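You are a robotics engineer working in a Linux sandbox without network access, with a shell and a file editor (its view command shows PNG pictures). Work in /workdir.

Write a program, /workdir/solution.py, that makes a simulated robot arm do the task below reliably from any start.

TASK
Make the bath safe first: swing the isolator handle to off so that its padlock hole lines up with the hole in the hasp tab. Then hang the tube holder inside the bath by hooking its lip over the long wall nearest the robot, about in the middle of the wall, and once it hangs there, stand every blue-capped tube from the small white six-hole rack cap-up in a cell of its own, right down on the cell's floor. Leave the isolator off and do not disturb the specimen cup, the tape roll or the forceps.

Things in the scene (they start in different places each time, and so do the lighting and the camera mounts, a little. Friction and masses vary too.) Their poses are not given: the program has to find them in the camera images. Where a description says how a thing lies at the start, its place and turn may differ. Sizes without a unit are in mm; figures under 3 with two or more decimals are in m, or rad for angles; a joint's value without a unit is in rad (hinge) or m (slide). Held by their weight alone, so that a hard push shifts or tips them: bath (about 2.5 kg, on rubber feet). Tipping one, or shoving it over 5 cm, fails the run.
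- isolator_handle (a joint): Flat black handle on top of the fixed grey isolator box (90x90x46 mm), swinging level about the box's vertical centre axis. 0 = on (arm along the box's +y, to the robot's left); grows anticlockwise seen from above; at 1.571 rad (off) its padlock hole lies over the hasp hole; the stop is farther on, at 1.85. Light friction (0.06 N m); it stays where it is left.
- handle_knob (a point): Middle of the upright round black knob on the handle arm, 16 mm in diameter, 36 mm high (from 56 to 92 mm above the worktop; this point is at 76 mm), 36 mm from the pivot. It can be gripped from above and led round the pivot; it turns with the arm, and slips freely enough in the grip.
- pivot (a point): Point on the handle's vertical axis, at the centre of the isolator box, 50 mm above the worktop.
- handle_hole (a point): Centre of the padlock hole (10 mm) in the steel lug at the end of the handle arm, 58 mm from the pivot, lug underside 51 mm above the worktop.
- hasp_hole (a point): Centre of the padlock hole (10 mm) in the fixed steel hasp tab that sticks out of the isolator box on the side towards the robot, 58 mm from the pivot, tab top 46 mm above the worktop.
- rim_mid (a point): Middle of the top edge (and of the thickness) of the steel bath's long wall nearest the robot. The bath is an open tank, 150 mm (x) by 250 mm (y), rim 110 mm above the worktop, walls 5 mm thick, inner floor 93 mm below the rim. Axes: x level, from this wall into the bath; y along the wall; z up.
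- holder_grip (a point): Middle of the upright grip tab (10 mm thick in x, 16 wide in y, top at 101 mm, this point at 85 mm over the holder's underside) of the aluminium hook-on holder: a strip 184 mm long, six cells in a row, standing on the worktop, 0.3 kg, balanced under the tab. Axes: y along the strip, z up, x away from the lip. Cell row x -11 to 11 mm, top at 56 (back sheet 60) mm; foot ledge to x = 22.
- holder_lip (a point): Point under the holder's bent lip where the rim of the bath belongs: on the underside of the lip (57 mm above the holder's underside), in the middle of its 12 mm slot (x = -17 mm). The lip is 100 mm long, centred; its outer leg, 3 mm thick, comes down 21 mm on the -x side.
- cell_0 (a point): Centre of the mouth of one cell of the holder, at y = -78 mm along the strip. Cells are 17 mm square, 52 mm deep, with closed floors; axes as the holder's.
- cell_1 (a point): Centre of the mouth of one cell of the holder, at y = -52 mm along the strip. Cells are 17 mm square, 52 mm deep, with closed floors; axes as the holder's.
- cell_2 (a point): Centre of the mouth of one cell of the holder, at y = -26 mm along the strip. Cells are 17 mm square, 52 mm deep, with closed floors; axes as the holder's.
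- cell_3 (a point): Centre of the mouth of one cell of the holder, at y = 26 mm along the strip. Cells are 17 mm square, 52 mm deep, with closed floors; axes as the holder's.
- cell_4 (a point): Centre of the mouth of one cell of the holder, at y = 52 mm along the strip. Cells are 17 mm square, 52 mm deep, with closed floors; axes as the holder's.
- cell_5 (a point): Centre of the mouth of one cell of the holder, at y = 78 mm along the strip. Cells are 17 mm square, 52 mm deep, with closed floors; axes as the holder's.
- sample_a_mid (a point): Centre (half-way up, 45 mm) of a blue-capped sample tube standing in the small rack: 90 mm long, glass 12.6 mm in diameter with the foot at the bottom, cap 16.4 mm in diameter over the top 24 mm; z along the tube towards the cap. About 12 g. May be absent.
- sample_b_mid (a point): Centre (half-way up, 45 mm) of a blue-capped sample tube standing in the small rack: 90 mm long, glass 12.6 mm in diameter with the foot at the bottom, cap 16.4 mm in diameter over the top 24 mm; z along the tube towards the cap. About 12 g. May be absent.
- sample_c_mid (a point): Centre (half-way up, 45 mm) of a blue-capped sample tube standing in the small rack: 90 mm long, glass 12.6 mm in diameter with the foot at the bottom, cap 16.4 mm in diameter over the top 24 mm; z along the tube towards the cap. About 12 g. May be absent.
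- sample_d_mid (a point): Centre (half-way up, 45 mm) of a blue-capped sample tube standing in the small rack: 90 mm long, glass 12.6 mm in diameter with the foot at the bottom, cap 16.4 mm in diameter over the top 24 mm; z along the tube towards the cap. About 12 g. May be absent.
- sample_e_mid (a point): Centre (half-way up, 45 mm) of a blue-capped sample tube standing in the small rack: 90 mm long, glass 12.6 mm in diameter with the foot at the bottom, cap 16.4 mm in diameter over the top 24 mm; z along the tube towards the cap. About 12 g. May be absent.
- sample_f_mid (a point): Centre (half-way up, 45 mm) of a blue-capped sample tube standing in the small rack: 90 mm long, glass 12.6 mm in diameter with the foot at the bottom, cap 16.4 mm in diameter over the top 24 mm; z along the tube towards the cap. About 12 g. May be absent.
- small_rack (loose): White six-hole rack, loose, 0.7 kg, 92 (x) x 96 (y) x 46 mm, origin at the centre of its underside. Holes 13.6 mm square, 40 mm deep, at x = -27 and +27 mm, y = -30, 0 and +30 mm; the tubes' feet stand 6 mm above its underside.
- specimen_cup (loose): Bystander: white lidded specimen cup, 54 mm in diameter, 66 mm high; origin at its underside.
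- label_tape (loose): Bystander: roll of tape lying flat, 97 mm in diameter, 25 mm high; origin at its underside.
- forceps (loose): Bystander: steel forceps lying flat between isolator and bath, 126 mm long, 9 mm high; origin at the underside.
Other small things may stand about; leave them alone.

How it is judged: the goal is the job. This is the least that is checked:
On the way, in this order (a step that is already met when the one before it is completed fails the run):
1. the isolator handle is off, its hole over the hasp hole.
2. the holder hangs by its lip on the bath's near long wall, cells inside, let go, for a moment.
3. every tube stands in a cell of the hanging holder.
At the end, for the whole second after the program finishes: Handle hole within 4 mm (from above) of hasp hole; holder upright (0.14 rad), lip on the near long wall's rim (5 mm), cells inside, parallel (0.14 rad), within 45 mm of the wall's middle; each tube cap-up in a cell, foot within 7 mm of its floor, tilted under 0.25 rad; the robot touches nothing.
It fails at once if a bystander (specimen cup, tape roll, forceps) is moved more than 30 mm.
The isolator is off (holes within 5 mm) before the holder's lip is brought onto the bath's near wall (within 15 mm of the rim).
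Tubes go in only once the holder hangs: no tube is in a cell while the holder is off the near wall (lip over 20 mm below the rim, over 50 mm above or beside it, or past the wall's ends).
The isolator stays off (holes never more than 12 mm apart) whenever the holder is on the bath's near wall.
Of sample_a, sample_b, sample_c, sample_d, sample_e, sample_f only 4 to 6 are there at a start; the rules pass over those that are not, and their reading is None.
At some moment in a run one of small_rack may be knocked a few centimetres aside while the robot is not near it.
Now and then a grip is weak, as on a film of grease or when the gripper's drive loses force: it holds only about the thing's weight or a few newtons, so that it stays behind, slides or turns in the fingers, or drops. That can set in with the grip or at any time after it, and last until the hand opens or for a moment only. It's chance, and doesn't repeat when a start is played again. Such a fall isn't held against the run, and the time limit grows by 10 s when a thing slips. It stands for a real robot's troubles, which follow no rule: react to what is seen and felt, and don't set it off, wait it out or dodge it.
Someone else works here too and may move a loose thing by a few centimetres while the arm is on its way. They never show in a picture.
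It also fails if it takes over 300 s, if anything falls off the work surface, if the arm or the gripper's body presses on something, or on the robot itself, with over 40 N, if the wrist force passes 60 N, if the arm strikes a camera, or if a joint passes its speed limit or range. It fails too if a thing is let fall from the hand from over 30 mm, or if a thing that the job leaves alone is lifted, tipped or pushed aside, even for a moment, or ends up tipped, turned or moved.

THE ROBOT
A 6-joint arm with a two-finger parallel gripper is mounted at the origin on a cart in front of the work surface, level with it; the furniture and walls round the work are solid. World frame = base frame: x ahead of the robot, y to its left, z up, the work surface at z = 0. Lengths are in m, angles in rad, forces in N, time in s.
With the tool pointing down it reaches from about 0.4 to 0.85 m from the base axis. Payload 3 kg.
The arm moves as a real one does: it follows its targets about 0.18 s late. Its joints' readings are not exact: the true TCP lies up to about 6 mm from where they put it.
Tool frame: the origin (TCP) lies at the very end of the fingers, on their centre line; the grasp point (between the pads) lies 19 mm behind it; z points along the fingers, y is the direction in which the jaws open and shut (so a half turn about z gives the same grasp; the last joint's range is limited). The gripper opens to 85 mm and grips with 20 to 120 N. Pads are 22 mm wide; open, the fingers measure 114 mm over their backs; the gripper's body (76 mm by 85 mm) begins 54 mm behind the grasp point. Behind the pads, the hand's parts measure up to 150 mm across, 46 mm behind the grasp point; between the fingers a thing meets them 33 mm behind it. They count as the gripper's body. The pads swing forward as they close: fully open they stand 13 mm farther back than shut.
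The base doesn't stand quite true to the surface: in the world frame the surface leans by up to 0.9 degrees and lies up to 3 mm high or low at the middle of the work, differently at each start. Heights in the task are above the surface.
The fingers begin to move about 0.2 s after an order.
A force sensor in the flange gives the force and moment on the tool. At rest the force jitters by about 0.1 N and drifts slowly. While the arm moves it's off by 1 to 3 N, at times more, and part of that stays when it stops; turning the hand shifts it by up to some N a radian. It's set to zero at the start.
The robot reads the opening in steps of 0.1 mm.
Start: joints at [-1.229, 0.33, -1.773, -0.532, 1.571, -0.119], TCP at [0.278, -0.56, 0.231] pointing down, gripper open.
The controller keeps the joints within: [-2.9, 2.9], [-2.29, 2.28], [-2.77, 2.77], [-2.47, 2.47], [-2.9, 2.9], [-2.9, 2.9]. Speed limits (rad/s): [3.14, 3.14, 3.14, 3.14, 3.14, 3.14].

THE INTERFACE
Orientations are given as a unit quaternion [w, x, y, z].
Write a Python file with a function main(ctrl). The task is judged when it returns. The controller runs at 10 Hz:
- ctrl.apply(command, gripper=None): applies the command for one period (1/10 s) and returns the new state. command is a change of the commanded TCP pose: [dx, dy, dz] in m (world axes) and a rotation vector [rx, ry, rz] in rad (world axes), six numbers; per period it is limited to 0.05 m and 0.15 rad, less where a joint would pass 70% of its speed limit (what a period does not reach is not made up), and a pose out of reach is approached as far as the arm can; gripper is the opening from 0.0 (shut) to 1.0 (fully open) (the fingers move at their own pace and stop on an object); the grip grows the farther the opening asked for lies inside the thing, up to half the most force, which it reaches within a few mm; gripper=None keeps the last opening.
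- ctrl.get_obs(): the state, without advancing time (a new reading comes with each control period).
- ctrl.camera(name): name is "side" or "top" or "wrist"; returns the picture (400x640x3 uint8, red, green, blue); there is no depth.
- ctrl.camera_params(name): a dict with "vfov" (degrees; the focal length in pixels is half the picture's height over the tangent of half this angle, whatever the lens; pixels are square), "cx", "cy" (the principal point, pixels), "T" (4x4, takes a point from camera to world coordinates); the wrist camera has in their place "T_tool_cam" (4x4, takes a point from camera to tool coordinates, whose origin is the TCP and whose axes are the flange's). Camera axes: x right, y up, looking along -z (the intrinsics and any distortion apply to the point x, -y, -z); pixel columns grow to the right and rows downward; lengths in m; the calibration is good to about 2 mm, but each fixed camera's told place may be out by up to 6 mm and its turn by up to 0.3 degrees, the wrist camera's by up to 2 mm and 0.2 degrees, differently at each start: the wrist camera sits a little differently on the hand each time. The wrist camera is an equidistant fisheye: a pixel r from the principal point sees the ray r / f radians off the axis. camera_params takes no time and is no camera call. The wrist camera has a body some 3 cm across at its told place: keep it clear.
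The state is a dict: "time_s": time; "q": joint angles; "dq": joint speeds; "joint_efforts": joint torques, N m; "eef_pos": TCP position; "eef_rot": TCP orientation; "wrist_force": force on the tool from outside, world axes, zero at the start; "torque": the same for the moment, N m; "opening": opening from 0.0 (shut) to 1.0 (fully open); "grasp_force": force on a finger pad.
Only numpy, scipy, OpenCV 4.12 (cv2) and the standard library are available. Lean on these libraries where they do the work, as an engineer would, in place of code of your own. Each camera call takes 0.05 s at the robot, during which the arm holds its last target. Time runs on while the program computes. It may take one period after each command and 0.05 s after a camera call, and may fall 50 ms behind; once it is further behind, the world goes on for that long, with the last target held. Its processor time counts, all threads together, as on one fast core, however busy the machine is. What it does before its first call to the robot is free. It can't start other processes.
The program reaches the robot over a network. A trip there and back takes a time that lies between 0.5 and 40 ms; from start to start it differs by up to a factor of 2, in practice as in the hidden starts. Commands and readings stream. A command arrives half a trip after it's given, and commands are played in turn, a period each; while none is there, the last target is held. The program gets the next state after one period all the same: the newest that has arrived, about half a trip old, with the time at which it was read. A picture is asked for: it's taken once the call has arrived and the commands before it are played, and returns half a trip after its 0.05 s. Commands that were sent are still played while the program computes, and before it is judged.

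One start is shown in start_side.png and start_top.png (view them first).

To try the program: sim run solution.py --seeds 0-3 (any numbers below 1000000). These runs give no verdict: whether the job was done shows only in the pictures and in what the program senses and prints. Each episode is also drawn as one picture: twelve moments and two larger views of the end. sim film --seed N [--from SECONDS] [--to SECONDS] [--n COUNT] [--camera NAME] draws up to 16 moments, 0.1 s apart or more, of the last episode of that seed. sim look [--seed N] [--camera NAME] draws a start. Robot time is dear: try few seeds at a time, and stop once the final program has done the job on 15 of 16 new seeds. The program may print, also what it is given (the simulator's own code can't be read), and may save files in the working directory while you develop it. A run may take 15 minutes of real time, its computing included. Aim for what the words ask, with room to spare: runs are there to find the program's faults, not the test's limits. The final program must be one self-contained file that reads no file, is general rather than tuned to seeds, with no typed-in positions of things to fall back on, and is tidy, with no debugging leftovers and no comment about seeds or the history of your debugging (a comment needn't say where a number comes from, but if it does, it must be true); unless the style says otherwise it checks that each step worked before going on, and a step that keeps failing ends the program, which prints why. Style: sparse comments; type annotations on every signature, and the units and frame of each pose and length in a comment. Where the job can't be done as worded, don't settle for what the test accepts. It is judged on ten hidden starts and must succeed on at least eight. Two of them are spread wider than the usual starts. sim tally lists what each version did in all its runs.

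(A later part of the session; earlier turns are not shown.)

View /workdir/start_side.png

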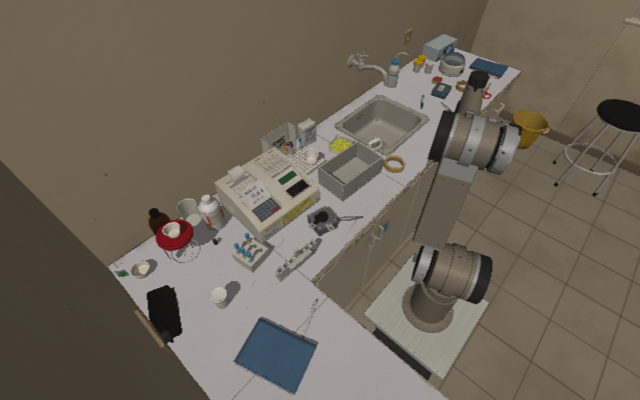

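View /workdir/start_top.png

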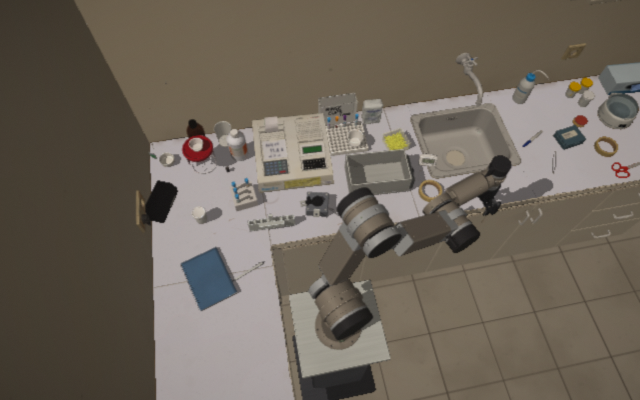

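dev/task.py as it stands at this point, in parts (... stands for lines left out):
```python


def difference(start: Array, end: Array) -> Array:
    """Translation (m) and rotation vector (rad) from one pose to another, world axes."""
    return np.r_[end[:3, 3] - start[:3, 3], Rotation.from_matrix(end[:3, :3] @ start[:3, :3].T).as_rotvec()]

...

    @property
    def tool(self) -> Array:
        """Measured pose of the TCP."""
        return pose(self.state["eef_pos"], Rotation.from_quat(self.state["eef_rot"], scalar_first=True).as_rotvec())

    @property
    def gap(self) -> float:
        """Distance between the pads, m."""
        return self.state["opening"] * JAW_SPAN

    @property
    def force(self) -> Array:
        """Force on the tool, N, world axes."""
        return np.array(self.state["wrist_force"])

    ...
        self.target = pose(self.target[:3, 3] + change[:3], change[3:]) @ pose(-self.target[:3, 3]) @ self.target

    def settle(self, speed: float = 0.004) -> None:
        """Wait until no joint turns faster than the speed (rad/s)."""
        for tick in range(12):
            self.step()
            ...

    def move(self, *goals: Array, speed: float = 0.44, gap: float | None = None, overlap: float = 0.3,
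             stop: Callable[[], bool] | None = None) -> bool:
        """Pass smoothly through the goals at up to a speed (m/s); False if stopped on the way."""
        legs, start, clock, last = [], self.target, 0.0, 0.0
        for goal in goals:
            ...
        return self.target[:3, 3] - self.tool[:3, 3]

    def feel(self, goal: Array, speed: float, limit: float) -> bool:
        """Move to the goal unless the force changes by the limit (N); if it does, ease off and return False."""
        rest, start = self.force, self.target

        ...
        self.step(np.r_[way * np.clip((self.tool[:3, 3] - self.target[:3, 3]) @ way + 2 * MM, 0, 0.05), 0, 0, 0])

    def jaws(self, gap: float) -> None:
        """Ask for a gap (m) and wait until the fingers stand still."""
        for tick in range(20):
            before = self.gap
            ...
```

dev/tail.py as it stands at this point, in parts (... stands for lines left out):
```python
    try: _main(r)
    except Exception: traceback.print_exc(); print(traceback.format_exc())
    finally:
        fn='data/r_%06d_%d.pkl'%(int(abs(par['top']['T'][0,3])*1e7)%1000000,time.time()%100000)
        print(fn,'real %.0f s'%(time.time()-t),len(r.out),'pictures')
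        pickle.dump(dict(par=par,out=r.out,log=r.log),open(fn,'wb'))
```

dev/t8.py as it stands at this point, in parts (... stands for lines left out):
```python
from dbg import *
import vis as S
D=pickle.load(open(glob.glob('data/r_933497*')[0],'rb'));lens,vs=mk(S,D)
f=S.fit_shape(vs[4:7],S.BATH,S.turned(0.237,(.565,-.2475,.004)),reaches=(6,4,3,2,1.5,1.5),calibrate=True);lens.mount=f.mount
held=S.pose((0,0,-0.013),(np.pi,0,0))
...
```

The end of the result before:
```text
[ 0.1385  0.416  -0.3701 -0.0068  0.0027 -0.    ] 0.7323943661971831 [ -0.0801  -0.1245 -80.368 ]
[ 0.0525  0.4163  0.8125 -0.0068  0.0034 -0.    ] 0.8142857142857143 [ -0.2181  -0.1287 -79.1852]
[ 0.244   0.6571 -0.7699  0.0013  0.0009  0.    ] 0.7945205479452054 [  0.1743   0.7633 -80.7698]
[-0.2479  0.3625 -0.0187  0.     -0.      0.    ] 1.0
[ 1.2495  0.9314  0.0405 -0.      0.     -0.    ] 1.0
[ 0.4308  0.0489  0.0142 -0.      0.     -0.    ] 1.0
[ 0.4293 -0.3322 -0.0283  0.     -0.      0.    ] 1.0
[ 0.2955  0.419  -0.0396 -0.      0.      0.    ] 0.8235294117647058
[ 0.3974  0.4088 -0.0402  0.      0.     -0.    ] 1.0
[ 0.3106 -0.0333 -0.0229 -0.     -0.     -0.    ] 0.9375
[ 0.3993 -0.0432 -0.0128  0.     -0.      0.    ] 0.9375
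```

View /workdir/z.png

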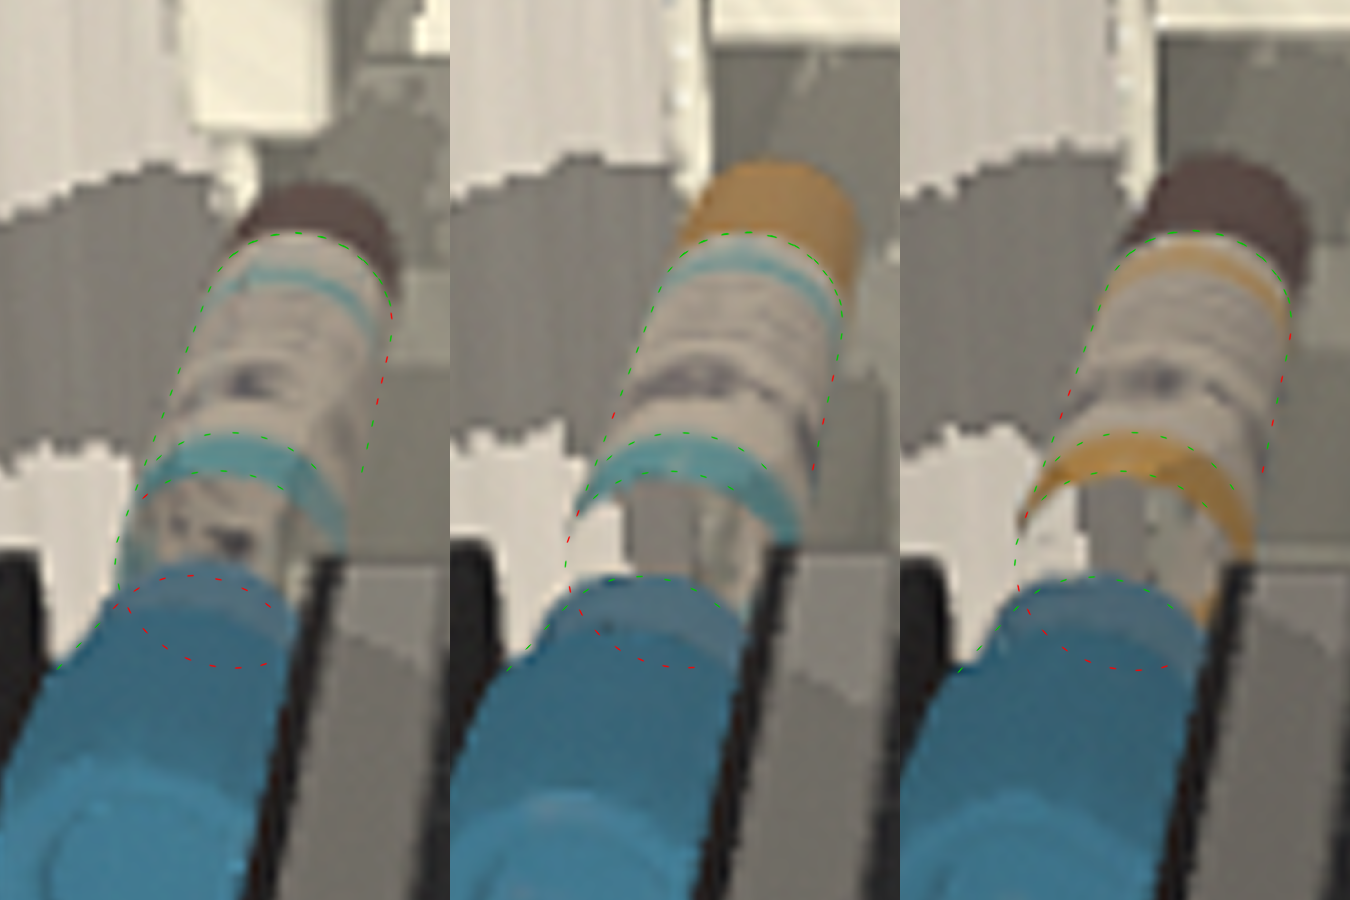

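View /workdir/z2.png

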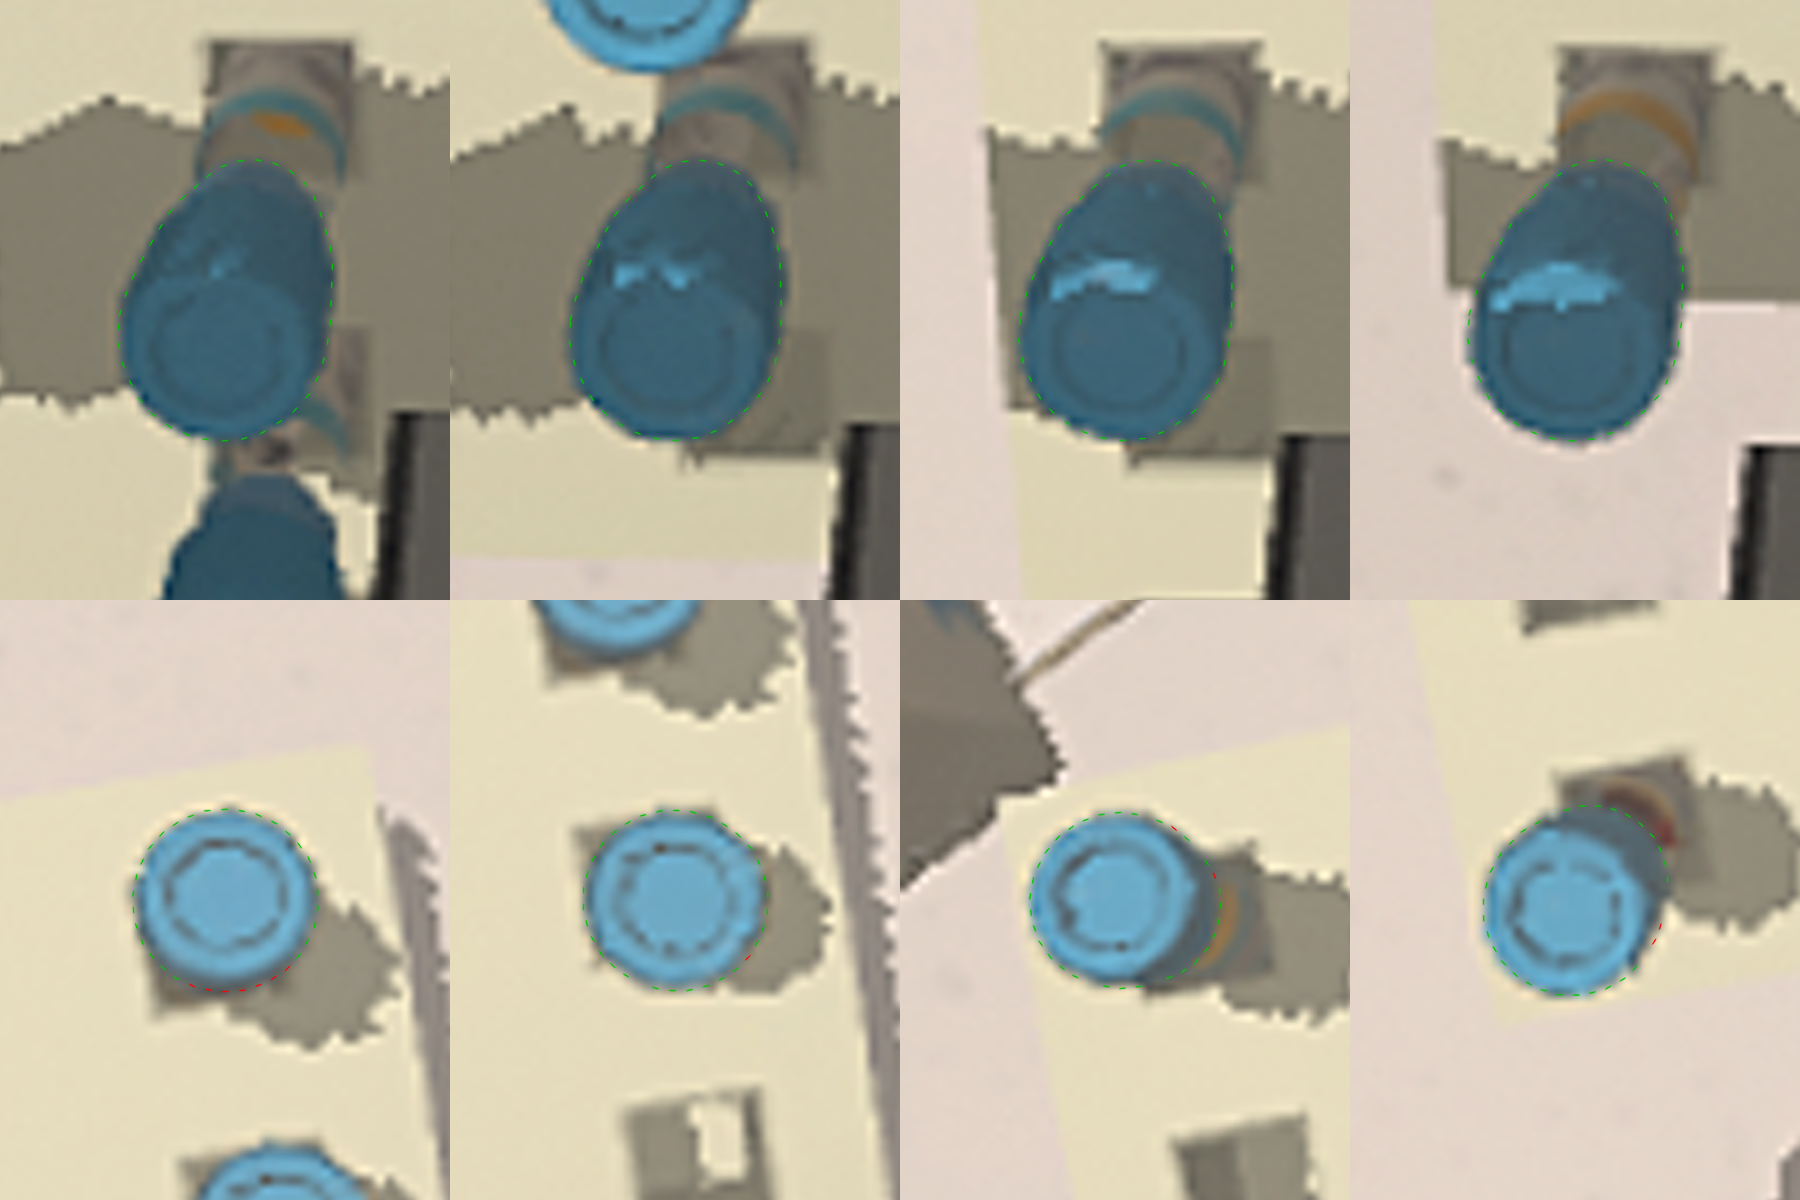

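```bash
cd /workdir && python3 - <<'E'
s=open('dev/vis.py').read()
s=s.replace('''    for side in (-1, 1):
        s.box((-13, 13), ((half - 1.5) * side, (half + 16) * side), (-60, tip + 2))
        s.box((-21, 21), ((half - 1.5) * side, (half + 38) * side), (-140, tip - 36))
    s.box((-38, 38), (-75, 75), (-140, -74))''','''    for side, inner in ((-1, half + 1), (1, half - 1.5)):  # the camera, on the +y side, sees the -y pad's face
        s.box((-13, 13), (inner * side, (half + 16) * side), (-60, tip + 2))
        s.box((-21, 21), ((inner + 1) * side, (half + 38) * side), (-140, tip - 36))
    s.box((-38, 38), (-75, 75), (-140, -93))''')
s=s.replace('''    rows = shape.edges[~hidden(shape.edges[:, 0], own_eye, shape.boxes)]
    if shape.turnings:
        rows = np.concatenate([rows, round_edges(shape, own_eye)])
''','''    rows = np.concatenate([shape.edges, round_edges(shape, own_eye)]) if shape.turnings else shape.edges
    rows = rows[~hidden(rows[:, 0], own_eye, shape.boxes)]
''')
s=s.replace("s.box((-7, 7), (-7, 7), (58, 92))","s.box((-6, 6), (-6, 6), (58, 92))")
s=s.replace("(6.4, -27, ANY)]\n","(6.4, -27, ANY)]\n    s.box((-4.5, 4.5), (-4.5, 4.5), (-16, 9))\n")
s=s.replace('''def match_edges(''','''def best_guess(views: Sequence[View], shape: Shape, guesses: Sequence[Array], reach: float = 1.5) -> Array:
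    """The pose that brings the shape's edges within reach (px) of the clearest edges in the pictures."""

    def clarity(frame: Array) -> float:
        found = [edge_profiles(view, edges, np.arange(-reach, reach + 0.1)).max(axis=1) ** 2 for view in views
                 if len((edges := visible_edges(view, shape, frame, ())).points)]
        return sum(map(np.sum, found)) / (sum(map(len, found)) + 10)

    return max(guesses, key=clarity)


def match_edges(''')
open('dev/vis.py','w').write(s)
E
cat > dev/task.py <<'E'


# ---------------------------------------------------------------- the arm

PERIOD = 0.1  # s
JAW_SPAN = 0.085  # m
TOP_SPEED = 0.46  # m/s
FINGERS_DOWN = pose(rotvec=(np.pi, 0, 0))


def pointing_down(position: Sequence[float] | Array, yaw: float) -> Array:
    """Pose of the TCP with the camera's side (tool x) facing the yaw."""
    return turned(yaw, position) @ FINGERS_DOWN


def shifted(frame: Array, offset: Sequence[float] | Array) -> Array:
    """The pose moved by an offset in m along the axes of the frame it is given in."""
    return pose(offset) @ frame


def difference(start: Array, end: Array) -> Array:
    """Translation (m) and rotation vector (rad) from one pose to another, world axes."""
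    return np.r_[end[:3, 3] - start[:3, 3], Rotation.from_matrix(end[:3, :3] @ start[:3, :3].T).as_rotvec()]


def changed(frame: Array, change: Array) -> Array:
    """The pose after a change of the kind that `difference` gives."""
    return pose(frame[:3, 3] + change[:3], change[3:]) @ shifted(frame, -frame[:3, 3])


def bearing(frame: Array) -> float:
    """Direction in which a pose lies from the robot's base."""
    return float(np.arctan2(frame[1, 3], frame[0, 3]))


def tilt(frame: Array) -> float:
    return float(np.arccos(np.clip(frame[2, 2], -1, 1)))


def progress(time: float, cruise: float, ramp: float) -> float:
    """Share of a move done at a time, for an even speed between two smooth ramps (all in s)."""

    def run_up(t: float) -> float:
        share = np.clip(t / ramp, 0, 1)
        return ramp * (share ** 3 - share ** 4 / 2) + max(t - ramp, 0)

    return float((run_up(time) - run_up(time - cruise)) / cruise)


class Arm:
    def __init__(self, ctrl: Any) -> None:
        self.ctrl = ctrl
        self.state = ctrl.get_obs()
        self.target = self.tool  # commanded pose of the TCP
        camera = ctrl.camera_params("wrist")
        self.lens = Lens(PICTURE_HEIGHT / 2 / np.tan(np.radians(camera["vfov"]) / 2),
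                         np.array([camera["cx"], camera["cy"]]), np.array(camera["T_tool_cam"]))

    @property
    def tool(self) -> Array:
        """Measured pose of the TCP."""
        return pose(self.state["eef_pos"], Rotation.from_quat(self.state["eef_rot"], scalar_first=True).as_rotvec())

    @property
    def gap(self) -> float:
        """Distance between the pads, m."""
        return self.state["opening"] * JAW_SPAN

    @property
    def force(self) -> Array:
        """Force on the tool, N, world axes."""
        return np.array(self.state["wrist_force"])

    def step(self, goal: Array | None = None, gap: float | None = None) -> None:
        """One period towards a nearby pose, with the pads asked to a gap (m)."""
        change = np.zeros(6) if goal is None else difference(self.target, goal)
        change /= max(1.0, np.linalg.norm(change[:3]) / 0.0495, np.linalg.norm(change[3:]) / 0.148)
        self.state = self.ctrl.apply(change, None if gap is None else gap / JAW_SPAN)
        self.target = changed(self.target, change)

    def settle(self, speed: float = 0.012) -> None:
        """Wait until no joint turns faster than the speed (rad/s)."""
        for tick in range(15):
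            self.step()
            if tick >= 1 and np.abs(self.state["dq"]).max() < speed:
                break

    def rebase(self) -> None:
        """Take the pose at rest for the commanded one, which cancels any standing offset between them."""
        self.settle(0.002)
        self.target = self.tool

    def move(self, *goals: Array, speed: float = TOP_SPEED, gap: float | None = None,
             stop: Callable[[], bool] | None = None) -> bool:
        """Pass smoothly through the goals at up to a speed (m/s); False if stopped on the way."""
        legs, start, clock, last_ramp = [], self.target, 0.0, 0.0
        for goal in goals:
            change = difference(start, goal)
            if abs(wrap(yaw_of(start) - bearing(start)) + change[5] - bearing(goal) + bearing(start)) > np.pi:
                change[3:] *= 1 - 2 * np.pi / np.linalg.norm(change[3:])  # the last joint can only go the long way
            length, angle = np.linalg.norm(change[:3]), np.linalg.norm(change[3:])
            if length < 1e-5 and angle < 1e-4:
                continue
            cruise = max(length / speed, angle / 1.35, np.sqrt(length / 0.9), np.sqrt(angle / 3), PERIOD)
            ramp = min(cruise, 0.55, 0.25 + speed)
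            clock -= 0.8 * min(ramp, last_ramp)
            legs.append((change, clock, cruise, ramp))
            start, clock, last_ramp = goal, clock + cruise + ramp, ramp
        origin = self.target
        for now in np.arange(1, np.ceil(clock / PERIOD) + 1) * PERIOD:
            wanted = origin
            for change, begins, cruise, ramp in legs:
                wanted = changed(wanted, change * progress(now - begins, cruise, ramp))
            self.step(wanted, gap)
            if stop and stop():
                return False
        return True

    def travel(self, goal: Array, height: float, gap: float | None = None, speed: float = TOP_SPEED,
               stop: Callable[[], bool] | None = None) -> bool:
        """Go to the goal by way of a height of the TCP (m)."""
        up, over = (shifted(end, UP * max(0.0, height - end[2, 3])) for end in (self.target, goal))
        return self.move(up, over, goal, gap=gap, speed=speed, stop=stop)

    def feel(self, goal: Array, speed: float, limit: float) -> bool:
        """Move to the goal unless the force changes by the limit (N); if it does, ease off and return False."""
        rest, way = self.force, unit(goal[:3, 3] - self.target[:3, 3])

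        def touched() -> bool:
            return bool(np.linalg.norm(self.force - rest) > limit)

        free = self.move(goal, speed=speed, stop=touched)
        for _ in range(2):
            if free:
                self.step()
                free = not touched()
        if not free:
            ahead = (self.target[:3, 3] - self.tool[:3, 3]) @ way
            self.step(shifted(self.target, -way * (max(ahead, 0) + MM)))
        return free

    def jaws(self, gap: float) -> None:
        """Ask for a gap (m) and wait until the fingers stand still."""
        for tick in range(20):
            before = self.gap
            self.step(gap=gap)
            if tick >= 3 and abs(self.gap - before) < MM:
                break

    def look(self) -> View:
        self.settle()
        if np.linalg.norm(self.target[:3, 3] - self.tool[:3, 3]) > 4 * MM:
            self.rebase()
        image = self.ctrl.camera("wrist")
        self.state = self.ctrl.get_obs()
        return View(image, self.tool, self.state["opening"], self.lens)


# ---------------------------------------------------------------- the job

WORK_XS, WORK_YS = (0.28, 0.78), (-0.55, 0.6)  # m, world frame: the stretch of worktop within reach
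HALF_TURN = np.arange(-np.pi / 2, np.pi / 2, 0.05)
SURE = 0.55  # support from which a fit is believed

CLEAR_EMPTY, CLEAR_HOLDER, CLEAR_TUBE = 0.2, 0.215, 0.245  # m, heights of the TCP for crossing the worktop
PASSING_GAP = 0.032  # m between the pads, to pass over a knob, tab or cap

KNOB_RADIUS = 0.036  # m from the pivot
HANDLE_OFF = np.pi / 2

TAB_GRIP = pointing_down((0, 0, 0.068), -np.pi / 2)  # TCP in the holder's frame
LIP = np.array([-0.017, 0, 0.057])  # m, holder frame
RIM = np.array([-0.0725, 0, 0.11])  # m, bath frame: middle of the near long wall's top
CELL_TOP, CELL_DEPTH = 0.056, 0.052  # m

CAP_HEIGHT = 0.08  # m from a tube's foot to the origin of its frame
CAP_GRIP = pointing_down((0, 0, -0.013), -np.pi / 2)  # TCP in the tube's frame
SQUEEZE_GAP = 0.0135  # m, asked for on a cap
RACK_CAPS = np.c_[RACK_HOLES * MM, np.full(len(RACK_HOLES), 0.006 + CAP_HEIGHT)]  # m, rack frame


class Failure(Exception):
    """A step did not work."""


def persist(step: Callable[[], Any], tries: int = 4) -> Any:
    """Repeat a step until it works; the last failure is passed on."""
    for left in reversed(range(tries)):
        try:
            return step()
        except Failure as failure:
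            if not left:
                raise
            print(f"Trying again: {failure}")


def believed(fit: Fit, name: str) -> Array:
    if fit.support < SURE:
        raise Failure(f"the {name} cannot be made out")
    return fit.frame


def handle_pose(isolator: Array, angle: float) -> Array:
    return isolator @ turned(np.pi / 2 + angle) @ pose((KNOB_RADIUS, 0, 0))


def facing_aside(frame: Array, grip: Array) -> Array:
    """Of a pose and its half turn, the one whose grip (TCP in its frame) puts the camera more to the right."""
    return min(frame, frame @ turned(np.pi), key=lambda f: abs(wrap(yaw_of(f @ grip) - bearing(f) + 1.1)))


class Job:
    """The steps of the task, and the latest poses of the things."""

    def __init__(self, ctrl: Any) -> None:
        self.arm = Arm(ctrl)
        self.bath = self.isolator = self.holder = self.rack = np.eye(4)
        self.waiting: list[int] = []  # holes of the rack with a tube in them
        self.filled: set[int] = set()  # cells with a tube in them, by their y in mm

    def run(self) -> None:
        persist(self.survey, 2)
        persist(self.calibrate, 2)
        persist(self.switch_off)
        persist(self.hang_holder, 5)
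        self.load_holder()

    # ---- finding things

    def sweep(self, x: float = 0.52) -> list[View]:
        """Pictures of the whole stretch of worktop, from a line x m ahead of the base."""
        views = []
        for y in (-0.3, -0.06, 0.18, 0.4):
            self.arm.travel(pointing_down((x, y, 0.3), -np.pi / 2), CLEAR_EMPTY, JAW_SPAN)
            views.append(self.arm.look())
        return views

    def survey(self) -> None:
        plan = Plan(self.sweep(), WORK_XS, WORK_YS)
        self.bath = believed(plan.find(BATH, 0.11, HALF_TURN), "bath")
        self.isolator = believed(plan.find(ISOLATOR, 0.046, np.arange(-0.8, 0.81, 0.08)), "isolator")
        self.rack = believed(plan.find(RACK, 0.046, HALF_TURN), "rack")
        self.holder = believed(plan.find(HOLDER, 0.058, HALF_TURN), "holder")

    def calibrate(self) -> None:
        """Find how the camera sits on the hand, from pictures of the bath at three turns of the wrist."""
        views = []
        for yaw in (np.pi / 2 - 0.3, -0.15, -np.pi / 2):
            self.arm.move(pointing_down(transform(self.bath, (-0.03, 0, 0.23)), yaw))
            if not views:
                self.arm.rebase()
            views.append(self.arm.look())
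        guess = nudge(views, BATH, self.bath, (0.005, 0.005, 0.005, 0, 0, 0))
        fit = fit_shape(views, BATH, guess, reaches=(6, 4, 3, 2, 1.5, 1.5), calibrate=True)
        self.bath, self.arm.lens.mount = believed(fit, "bath"), fit.mount

    # ---- the isolator

    def read_handle(self, yaw: float, height: float) -> float:
        """The handle's angle, seen with the wrist at a yaw, going there by way of a height (m)."""
        over = pointing_down(transform(self.isolator, UP * 0.13), yaw) @ pose((-0.04, -0.02, 0))
        self.arm.travel(over, height, PASSING_GAP)
        views = [self.arm.look()]
        self.isolator = believed(track(views, ISOLATOR, self.isolator, (0.007, 0.007, 0.005, 0, 0, 0.05)), "isolator")
        guess = best_guess(views, HANDLE, [handle_pose(self.isolator, a) for a in np.arange(-0.2, 1.95, 0.04)])
        handle = fit_shape(views, HANDLE, guess, (0.0005, 0.003, 0.0005, 0.001, 0.001, 0.05))
        if handle.support < 0.4:
            raise Failure("the handle cannot be made out")
        x, y, _ = transform(inverse(self.isolator) @ handle.frame, (0.01, 0, 0))
        return float(np.arctan2(-x, y))

    def switch_off(self) -> None:
        arm = self.arm

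        def at_knob(angle: float, height: float) -> Array:
            return handle_pose(self.isolator, angle) @ pointing_down(UP * height, np.pi)

        start = self.read_handle(yaw_of(self.isolator) - 1.0, CLEAR_EMPTY)
        arm.move(at_knob(start, 0.102))
        arm.settle(0.05)
        if not arm.feel(at_knob(start, 0.072), 0.04, 8):
            raise Failure("the fingers landed on the knob")
        arm.jaws(0.0159)
        rest, cruise, ramp = arm.force, max(abs(HANDLE_OFF - start), 0.4), 0.4
        for now in np.arange(PERIOD, cruise + ramp + PERIOD, PERIOD):
            arm.step(at_knob(start + (HANDLE_OFF - start) * progress(now, cruise, ramp), 0.072))
            if np.linalg.norm(arm.force - rest) > 35:
                break
        arm.settle(0.02)
        arm.jaws(PASSING_GAP)
        error = self.read_handle(yaw_of(self.isolator) - 0.6, 0.13) - HANDLE_OFF
        if abs(error) > 0.03:
            raise Failure(f"the handle stands {error:.2f} rad from off")

    # ---- the holder

    @property
    def hook(self) -> Array:
        """Pose of the upright holder with the middle of its lip on the middle of the rim."""
        return self.bath @ pose(RIM - LIP)

    def hangs(self) -> bool:
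        local = inverse(self.bath) @ self.holder
        x, y, z = transform(local, LIP) - RIM
        return bool(abs(x) < 0.006 and abs(y) < 0.03 and abs(z) < 0.003 and tilt(local) < 0.14
                    and abs(yaw_of(local)) < 0.08)

    def find_holder(self) -> None:
        """Look at the standing holder from above, and search for it if it is not where it was."""
        self.arm.travel(self.holder @ shifted(TAB_GRIP, (0, 0.04, 0.11)), CLEAR_EMPTY, PASSING_GAP)
        view = self.arm.look()
        fit = Plan.around([view], self.holder, 0.17).find(HOLDER, 0.058, HALF_TURN)
        if fit.support < SURE + 0.1:
            self.holder = believed(Plan(self.sweep(), WORK_XS, WORK_YS).find(HOLDER, 0.058, HALF_TURN), "holder")
            raise Failure("the holder had moved out of sight")
        self.holder = fit.frame

    def holder_in_hand(self, view: View, held: Array) -> Array:
        """Pose of the holder in the tool frame, given the last such pose; it may have slid or turned."""
        spread = (0.002, 0.005, 0.005, 0.05, 0.01, 0.01)
        fit = track([view], HOLDER, view.tool @ held, (0.001, 0.002, 0.002, 0.02, 0, 0), spread)
        if fit.support < 0.7:
            tab = pose(UP * 0.085)
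            guesses = [view.tool @ held @ tab @ pose(-UP * slide, (roll, 0, 0)) @ inverse(tab)
                       for slide in np.arange(0, 0.031, 0.004) for roll in np.arange(-0.4, 0.41, 0.05)]
            guess = best_guess([view], HOLDER, guesses, 2.5)
            other = track([view], HOLDER, guess, (0.001, 0.004, 0.004, 0.04, 0, 0), spread)
            fit = max(fit, other, key=lambda f: f.support)
        if fit.support < 0.45:
            raise Failure("the holder cannot be made out in the hand")
        return inverse(view.tool) @ fit.frame

    def lift_holder(self) -> Array:
        """Grip the tab and lift the holder a little; returns its pose in the tool frame."""
        arm = self.arm
        arm.travel(self.holder @ shifted(TAB_GRIP, UP * 0.045), 0, PASSING_GAP)
        self.holder = believed(track([arm.look()], HOLDER, self.holder, (0.003, 0.003, 0, 0, 0, 0.02),
                                     (0.01, 0.01, 0.001, 0.005, 0.005, 0.05)), "holder")
        grip = self.holder @ TAB_GRIP
        if not arm.feel(grip, 0.045, 8):
            raise Failure("the fingers landed on the holder")
        arm.jaws(0)
        try:
            if not 0.007 < arm.gap < 0.012:
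                raise Failure("the fingers missed the holder's tab")
            arm.move(shifted(grip, UP * 0.015))
            held = self.holder_in_hand(arm.look(), inverse(TAB_GRIP))
            slip = difference(np.eye(4), TAB_GRIP @ held)
            if abs(slip[2]) > 0.003 or abs(slip[3]) > 0.04 or arm.state["grasp_force"] < 20:
                raise Failure("the holder slips in the fingers")
        except Failure:
            arm.feel(grip, 0.02, 6)
            arm.jaws(PASSING_GAP)
            raise
        return held

    def hook_on(self, held: Array) -> None:
        """Carry the holder, held at a pose in the tool frame, to the bath and lower its lip onto the rim."""
        arm = self.arm

        def lost() -> bool:
            return arm.gap < 0.005

        def at(inward: float, above: float) -> Array:
            return self.hook @ pose((inward, 0, above)) @ inverse(held)

        if arm.travel(at(0.003, 0.08), CLEAR_HOLDER, speed=0.35, stop=lost):
            view = arm.look()
        if lost():
            arm.settle()
            self.holder = turned(yaw_of(arm.tool @ held), arm.tool[:3, 3] * (1, 1, 0) + UP * self.holder[2, 3])
            raise Failure("the holder fell from the hand")
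        held = self.holder_in_hand(view, held)
        self.bath = believed(track([view], BATH, self.bath, blockers=[(view.tool @ held, HOLDER.boxes)]), "bath")
        arm.move(at(0.003, 0.068))
        if arm.feel(at(0.001, 0.027), 0.05, 6) and arm.feel(at(0, 0.004), 0.035, 6):
            arm.feel(at(0, -0.004), 0.01, 2.5)
        arm.jaws(0.038)

    def see_hanging(self) -> None:
        arm, views = self.arm, []
        for y in (0.0, 0.1):
            arm.travel(self.hook @ pointing_down((0.015, y, 0.135), -np.pi / 2), 0.18)
            views.append(arm.look())
        seated = self.hook @ pose((-0.002, 0, -0.002), (0, 0.1, 0))  # let go, it tips until its lip catches
        guesses = [shifted(seated, y * seated[:3, 1]) for y in np.arange(-0.024, 0.025, 0.004)]
        fit = track(views, HOLDER, best_guess(views, HOLDER, guesses), (0.002, 0.003, 0.002, 0, 0.08, 0),
                    (0.005, 0.01, 0.003, 0.01, 0.05, 0.02), [(self.bath, BATH.boxes)])
        self.holder = believed(fit, "holder on the rim")

    def hang_holder(self) -> None:
        self.find_holder()
        self.hook_on(self.lift_holder())
        self.see_hanging()
        if not self.hangs():
            raise Failure("the holder does not hang on the rim")

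    # ---- the tubes

    def find_rack(self) -> None:
        """Look at the rack from above, wherever it has been pushed, and note which holes are taken."""
        over = shifted(facing_aside(self.rack, CAP_GRIP) @ CAP_GRIP, UP * 0.21) @ pose((-0.04, 0, 0))
        self.arm.travel(over, CLEAR_EMPTY, PASSING_GAP)
        view = self.arm.look()
        fit = Plan.around([view], self.rack, 0.13).find(RACK, 0.046, HALF_TURN)
        self.rack = facing_aside(believed(fit, "rack"), CAP_GRIP)
        tops = transform(self.rack, RACK_CAPS + UP * 0.008)
        if not view.sees(tops).all():
            raise Failure("part of the rack is out of sight")
        self.waiting = list(np.flatnonzero(sample(view.blue, view.project(tops)[None])[0] > 0.5))

    def holds_tube(self) -> bool:
        return self.arm.gap > SQUEEZE_GAP + 0.4 * MM

    def take_tube(self) -> None:
        """Draw the next tube out of the rack."""
        arm, cap = self.arm, pose(RACK_CAPS[self.waiting[0]])
        near = np.linalg.norm(arm.target[:2, 3] - self.rack[:2, 3]) < 0.12
        arm.travel(self.rack @ cap @ shifted(CAP_GRIP, UP * 0.037), 0.13 if near else CLEAR_EMPTY, PASSING_GAP)
        views = [arm.look()]
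        rack = track(views, RACK, self.rack, (0.004, 0.004, 0, 0, 0, 0.04), (0.01, 0.01, 0.001, 0.003, 0.003, 0.1))
        tube = fit_shape(views, CAP, rack.frame @ cap, (0.002, 0.002, 0.0005, 1e-4, 1e-4, 1e-4), (4, 3, 2, 1.5))
        if rack.support < SURE or tube.support < 0.7:
            raise Failure("the rack or its tube is not where it was")
        self.rack = rack.frame
        grip = tube.frame @ CAP_GRIP
        if not arm.feel(grip, 0.04, 6):
            raise Failure("the fingers landed on a tube")
        arm.jaws(SQUEEZE_GAP)
        arm.move(shifted(grip, self.rack[:3, 2] * 0.045), speed=0.1)

    def tube_in_hand(self, view: View, held: Array) -> Array:
        """Pose of the tube in the tool frame, given the last such pose; it may have slid or turned."""
        spread = (0.001, 0.001, 0.003, 0.015, 0.05, 1e-4)
        guess = view.tool @ held
        fit = fit_shape([view], TUBE, guess, spread)
        if fit.support < 0.7:
            guess = best_guess([view], CAP, [guess @ pose(UP * d) for d in np.arange(-0.024, 0.012, 0.0015)])
            guess = best_guess([view], TUBE, [guess @ pose(rotvec=(a, 0, 0)) for a in np.arange(-0.7, 0.7, 0.015)])
            fit = max(fit, fit_shape([view], TUBE, guess, spread), key=lambda f: f.support)
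        return inverse(view.tool) @ believed(fit, "tube in the hand")

    def mouth(self, cell: int) -> Array:
        return self.holder @ pose((0, cell * MM, CELL_TOP))

    def put_tube(self, cell: int, held: Array) -> None:
        """Carry the tube, held at a pose in the tool frame, to a cell and stand it on the floor."""
        arm = self.arm

        def lost() -> bool:
            return not self.holds_tube()

        def at(height: float, aside: float = 0.0) -> Array:
            return self.mouth(cell) @ pose((0, aside, CAP_HEIGHT + height)) @ inverse(held)

        arm.travel(at(0.016), CLEAR_TUBE, stop=lost)
        for aside in (0, 0.002, -0.002, 0):
            if lost() or (view := arm.look()) and lost():
                raise Failure("the tube slipped from the hand")
            held = self.tube_in_hand(view, held)
            in_the_way = [(self.bath, BATH.boxes), (view.tool @ held, TUBE_BOX)]
            in_the_way += [(self.mouth(y) @ pose(UP * (CAP_HEIGHT - CELL_DEPTH)), TUBE_BOX) for y in self.filled]
            fit = track([view], HOLDER, self.holder, (0.003, 0.002, 0, 0, 0, 0),
                        (0.002, 0.002, 0.0005, 0.002, 0.005, 0.005), in_the_way)
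            if fit.support > SURE:
                self.holder = fit.frame
            arm.move(at(0.008, aside))
            if arm.feel(at(-0.006, aside), 0.025, 4):
                arm.feel(at(0.002 - CELL_DEPTH), 0.06, 6)
                if transform(inverse(self.mouth(cell)) @ arm.tool @ held, -UP * CAP_HEIGHT)[2] < 0.02 - CELL_DEPTH:
                    arm.jaws(0.028)
                    self.filled.add(cell)
                    return
            arm.move(at(0.016))
        raise Failure("the tube does not go into its cell")

    def see_cells(self) -> None:
        """Note which cells have a tube standing in them."""
        self.arm.travel(self.holder @ pointing_down((0.01, 0.05, 0.17), -np.pi / 2), CLEAR_EMPTY)
        views = [self.arm.look()]
        self.holder = believed(track(views, HOLDER, self.holder, (0.003, 0.003, 0, 0, 0, 0),
                                     (0.003, 0.003, 0.002, 0.005, 0.02, 0.01), [(self.bath, BATH.boxes)]), "holder")
        self.filled = set()
        for cell in CELL_YS:
            standing = self.mouth(cell) @ pose(UP * (CAP_HEIGHT - CELL_DEPTH))
            if track(views, CAP, standing, (0.005, 0.005, 0, 0, 0, 0), (0.003, 0.003, 0.001, 0.03, 0.03, 1e-4)).support > 0.7:
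                self.filled.add(cell)

    def load_holder(self) -> None:
        persist(self.find_rack)
        count = len(self.waiting)
        cells = sorted([78, -78, 26, -26, 52, -52][:count], reverse=True)
        failures = 0
        while self.waiting:
            try:
                self.take_tube()
                self.put_tube(next(y for y in cells if y not in self.filled), inverse(CAP_GRIP))
                self.waiting.pop(0)
            except Failure as failure:
                failures += 1
                if failures > 6:
                    raise
                print(f"Trying again: {failure}")
                persist(self.find_rack)
        self.see_cells()
        if len(self.filled) < count or not self.hangs():
            raise Failure(f"{len(self.filled)} of {count} tubes stand in the holder")


def main(ctrl: Any) -> None:
    try:
        Job(ctrl).run()
        print("Done: the isolator is off, the holder hangs and every tube stands in a cell.")
    except Failure as failure:
        print(f"Stopped: {failure}.")
E
python3 - <<'E'
s=open('/workdir/dev/vis.py').read()
s=s.replace("MM = 1e-3\n","MM = 1e-3\nPICTURE_HEIGHT = 400  # px\n")
s=s.replace("\n\n\ndef hidden(","\nTUBE_BOX = np.array([[(-9, -9, -80), (9, 9, 11)]]) * MM  # round a whole tube, in its frame\n\n\ndef hidden(")
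s=s.replace('''    ys: tuple[float, float]

''','''    ys: tuple[float, float]
    level: float = 0.0  # m, height of the worktop there

    @classmethod
    def around(cls, views: Sequence[View], frame: Array, reach: float) -> Plan:
        x, y, z = frame[:3, 3]
        return cls(views, (x - reach, x + reach), (y - reach, y + reach), z)

''')
s=s.replace("np.full_like(x, height)]","np.full_like(x, self.level + height)]")
a=s.index("    def matches(");b=s.index("    def edge_layer")
s=s[:a]+'''    def match(self, layers: Sequence[tuple[Array, Array, Array]], yaws: Array) -> Array:
        """The pose on the worktop that best fits layers of (plan view, points in m, their weights)."""
        size = layers[0][0].shape
        padded = [fft.next_fast_len(n + 60) for n in size]
        spectra = [fft.fft2(ndimage.gaussian_filter(plan, 0.8).astype(np.complex64), padded) for plan, _, _ in layers]
        found = []
        for yaw in yaws:
            product = 0
            for spectrum, (_, points, weights) in zip(spectra, layers):
                cells = np.rint(transform(turned(yaw), points)[:, :2] / GRID).astype(int) % padded
                template = np.zeros(padded, np.complex64)
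                np.add.at(template, tuple(cells.T), weights * np.exp(2j * yaw) if np.iscomplexobj(weights) else weights)
                product = product + spectrum * fft.fft2(template).conj()
            score = fft.ifft2(product).real[:size[0], :size[1]]
            found.append((score.max(), yaw, *np.unravel_index(score.argmax(), size)))
        _, yaw, i, j = max(found)
        return turned(yaw, (self.xs[0] + i * GRID, self.ys[0] + j * GRID, self.level))

    def find(self, shape: Shape, height: float, yaws: Array) -> Fit:
        """Search for a standing shape by its edges near a height (m), at the given yaws."""
        guess = self.match([self.edge_layer(shape, height)] + ([self.cap_layer()] if shape is RACK else []), yaws)
        views = sorted(self.views, key=lambda view: np.linalg.norm(view.project(guess[:3, 3]) - view.lens.centre))[:2]
        fits = [track(views, shape, guess @ turned(turn), (0.003, 0.003, 0.007, 0, 0, 0.03))
                for turn in ((0, np.pi) if shape is HOLDER else (0,))]
        return max(fits, key=lambda fit: fit.support)

'''+s[b:]
s=s.replace("sample(view.blue, pixels)) + 0j,","sample(view.blue, pixels)),")
s=s.replace("np.abs(shape.edges[:, 0, 2] - height) < 0.005","np.abs(shape.edges[:, 0, 2] - height) < 0.005")
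open('/workdir/dev/vis.py','w').write(s)
s=open('/workdir/dev/task.py').read()
s=s.replace("spread = (0.001, 0.001, 0.003, 0.015, 0.05, 1e-4)","spread = (0.001, 0.001, 0.003, 0.05, 0.015, 1e-4)")
open('/workdir/dev/task.py','w').write(s)
E
cat > dev/tail.py <<'E'


_main = main
def main(ctrl):
    import pickle, time, traceback
    np.set_printoptions(suppress=True, linewidth=200, precision=3)
    G=globals()
    class Rec:
        def __init__(s): s.out=[]; s.log=[]; s.fits=[]
        def apply(s,c,g=None):
            o=ctrl.apply(c,g); s.log.append(dict(o,cmd=np.array(c),g=g)); return o
        def get_obs(s): return ctrl.get_obs()
        def camera_params(s,n): return ctrl.camera_params(n)
        def camera(s,n):
            im=ctrl.camera(n); s.out.append(dict(cam=n,im=im,obs=ctrl.get_obs(),name='')); return im
    r=Rec(); t=time.time(); par={n:ctrl.camera_params(n) for n in ('side','top','wrist')}
    now=lambda: r.log[-1]['time_s'] if r.log else 0
    names={id(G[n]):n for n in ('HOLDER','BATH','ISOLATOR','HANDLE','RACK','CAP','TUBE')}
    sh=lambda T: '[%.1f %.1f %.1f | %.3f %.3f %.3f]'%(*T[:3,3]*1000,*Rotation.from_matrix(T[:3,:3]).as_euler('xyz'))
    lines=[];_print=print
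    def note(*a): lines.append('%.1f '%now()+' '.join(map(str,a)))
    def loud(*a): note(*a); _print('%.1f'%now(),*a)
    G['print']=loud
    _fit=G['fit_shape']
    def fit(views,shape,guess,*a,**k):
        f=_fit(views,shape,guess,*a,**k); n=names.get(id(shape),'?')
        idx=[i for v in views for i,o in enumerate(r.out) if o['im'] is v.image]
        r.fits.append(dict(n=n,idx=idx,frame=f.frame,guess=guess,mount=f.mount,support=f.support))
        note('#%d'%(len(r.fits)-1),n,idx,sh(f.frame),'%.2f'%f.support,('in tool '+sh(CAP_GRIP@inverse(views[0].tool)@f.frame)) if n=='TUBE' else '')
        return f
    G['fit_shape']=fit
    _feel=Arm.feel
    def feel(s,goal,speed,limit):
        f0=s.force;i=len(r.log);ok=_feel(s,goal,speed,limit)
        note('feel',ok,'peak %.1f/%g'%(max(np.linalg.norm(l['wrist_force']-f0) for l in r.log[i:]),limit),'left',(goal[:3,3]-s.tool[:3,3])*1000); return ok
    Arm.feel=feel
    _hangs=Job.hangs
    def hangs(s):
        l=inverse(s.bath)@s.holder; loud('hang lip',(transform(l,LIP)-RIM)*1000,'tilt %.3f'%tilt(l)); return _hangs(s)
    Job.hangs=hangs
    _rh=Job.read_handle
    def rh(s,*a):
        x=_rh(s,*a); loud('handle %.3f'%x); return x
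    Job.read_handle=rh
    if 'dev_hook' in G: G['dev_hook'](r)
    try: _main(r)
    except Exception: _print(traceback.format_exc()[-700:])
    finally:
        fn='data/r_%06d_%d'%(int(abs(par['top']['T'][0,3])*1e7)%1000000,time.time()%100000)
        g=None;t0=0;weak=[]
        for l in r.log:
            if l['g'] is not None and l['g']!=g: g=l['g'];t0=l['time_s']
            if g is not None and g*85<15 and l['time_s']>t0+.35 and l['grasp_force']<25: weak.append('%.1f(+%.1f):%.1fN/%.1f'%(l['time_s'],l['time_s']-t0,l['grasp_force'],l['opening']*85))
        note('weak',weak)
        _print(fn,'real %.0f s'%(time.time()-t),len(r.out),'pictures; weak',weak[:8],len(weak))
        open(fn+'.txt','w').write('\n'.join(lines)+'\n')
        pickle.dump(dict(par=par,out=r.out,log=r.log,fits=r.fits),open(fn+'.pkl','wb'))
E
cat > dev/mk.sh <<'E'
cat dev/vis.py dev/task.py > dev/sol.py; cat dev/sol.py dev/tail.py > dev/run.py
E
sh dev/mk.sh
cat > dev/t9.py <<'E'
from dbg import *
import sol as S
for fn in glob.glob('data/r_*.pkl'):
    D=pickle.load(open(fn,'rb'));lens,vs=mk(S,D)
    t=time.process_time();P=S.Plan(vs[:4],S.WORK_XS,S.WORK_YS)
    for sh,h,y in ((S.BATH,.11,S.HALF_TURN),(S.ISOLATOR,.046,np.arange(-.8,.81,.08)),(S.RACK,.046,S.HALF_TURN),(S.HOLDER,.058,S.HALF_TURN)):
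        f=P.find(sh,h,y);print(show(f.frame),f.support)
    print(time.process_time()-t)
    f=S.Plan.around([vs[10]],f.frame,.17).find(S.HOLDER,.058,S.HALF_TURN);print(show(f.frame),f.support)
f=S.fit_shape(vs[4:7],S.BATH,S.turned(0.237,(.565,-.2475,.004)),reaches=(6,4,3,2,1.5,1.5),calibrate=True)
D=pickle.load(open(glob.glob('data/r_933497*')[0],'rb'));lens,vs=mk(S,D)
f=S.fit_shape(vs[4:7],S.BATH,S.turned(0.237,(.565,-.2475,.004)),reaches=(6,4,3,2,1.5,1.5),calibrate=True);lens.mount=f.mount
J=S.Job.__new__(S.Job);ims=[]
for i in (20,22,24):
    for pert in (np.eye(4),S.pose((0,0,.008),(0.2,0,0)),S.pose((0,0.002,0),(-0.06,0,0))):
        v=vs[i];h=J.tube_in_hand(v,S.inverse(S.CAP_GRIP)@pert);print(i,show(S.CAP_GRIP@h),S.transform(S.CAP_GRIP@h,(0,0,-.08))*1000,S.fit_shape([v],S.TUBE,v.tool@h,[1e-5]*6).support)
        ims.append(overlay(S,v,[(S.TUBE,v.tool@h)],(300,600),pad=6))
sheet(ims,5)
E
python3 dev/t9.py
```

View /workdir/z.png

```text
[ 568.1127 -246.0651    2.5938    0.0027   -0.0064    0.2322] 0.7244897959183674
[512.5268  47.6652   0.209   -0.0012   0.0043   0.2186] 0.7374301675977654
[612.4867 296.7645   1.0191  -0.0032   0.0013  -0.5995] 0.8436781609195402
[439.8163 379.3968   2.2648   0.0009   0.0014  -0.0728] 0.905982905982906
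5.419746480000001
[439.875  379.8123   3.4497  -0.0013   0.0029  -0.0719] 0.8884892086330936
[ 584.6055 -271.519     6.3253    0.0031   -0.0107   -0.2328] 0.7184684684684685
[471.293   15.7884   2.9961   0.0023  -0.0061   0.1823] 0.809322033898305
[580.8963 379.8031   9.0996   0.0059  -0.0183   0.6971] 0.8459770114942529
[495.5931 195.3549   3.5407   0.0075  -0.0122   0.1808] 0.7108433734939759
5.839967530000001
[495.5862 193.9089   7.9814   0.003   -0.0011   0.1915] 0.8129496402877698
20 [ 0.172   0.0353 -1.6401  0.008  -0.0018 -0.    ] [  0.3173   0.6762 -81.6374] 0.7710843373493976
20 [ 0.96    2.1517 -6.4321  0.0048  0.0004 -0.    ] [  0.9246   2.5317 -86.4312] 0.8313253012048193
20 [ 0.5787  1.41   -3.185  -0.0053  0.0016 -0.0001] [  0.4528   0.9864 -83.1838] 0.7469879518072289
22 [ 0.5184  0.1167 -0.134   0.0066  0.0056  0.    ] [  0.0725   0.643  -80.131 ] 0.9012345679012346
22 [ 0.8723  1.0107 -1.4059 -0.0002  0.0083 -0.0002] [  0.2043   0.9932 -81.4031] 0.891566265060241
22 [ 1.0191  1.3844 -1.9547 -0.003   0.0095 -0.0003] [  0.2576   1.1435 -81.9508] 0.8795180722891566
24 [ 0.878  -0.1298 -1.4708  0.0033  0.0005  0.    ] [  0.838    0.133  -81.4704] 0.9518072289156626
24 [ 1.3172  0.9654 -3.1062 -0.0047  0.0044 -0.0001] [  0.9659   0.5887 -83.1045] 0.9047619047619048
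24 [ 1.3194  0.993  -3.1362 -0.005   0.0044 -0.0001] [  0.9649   0.5913 -83.1344] 0.9047619047619048
```

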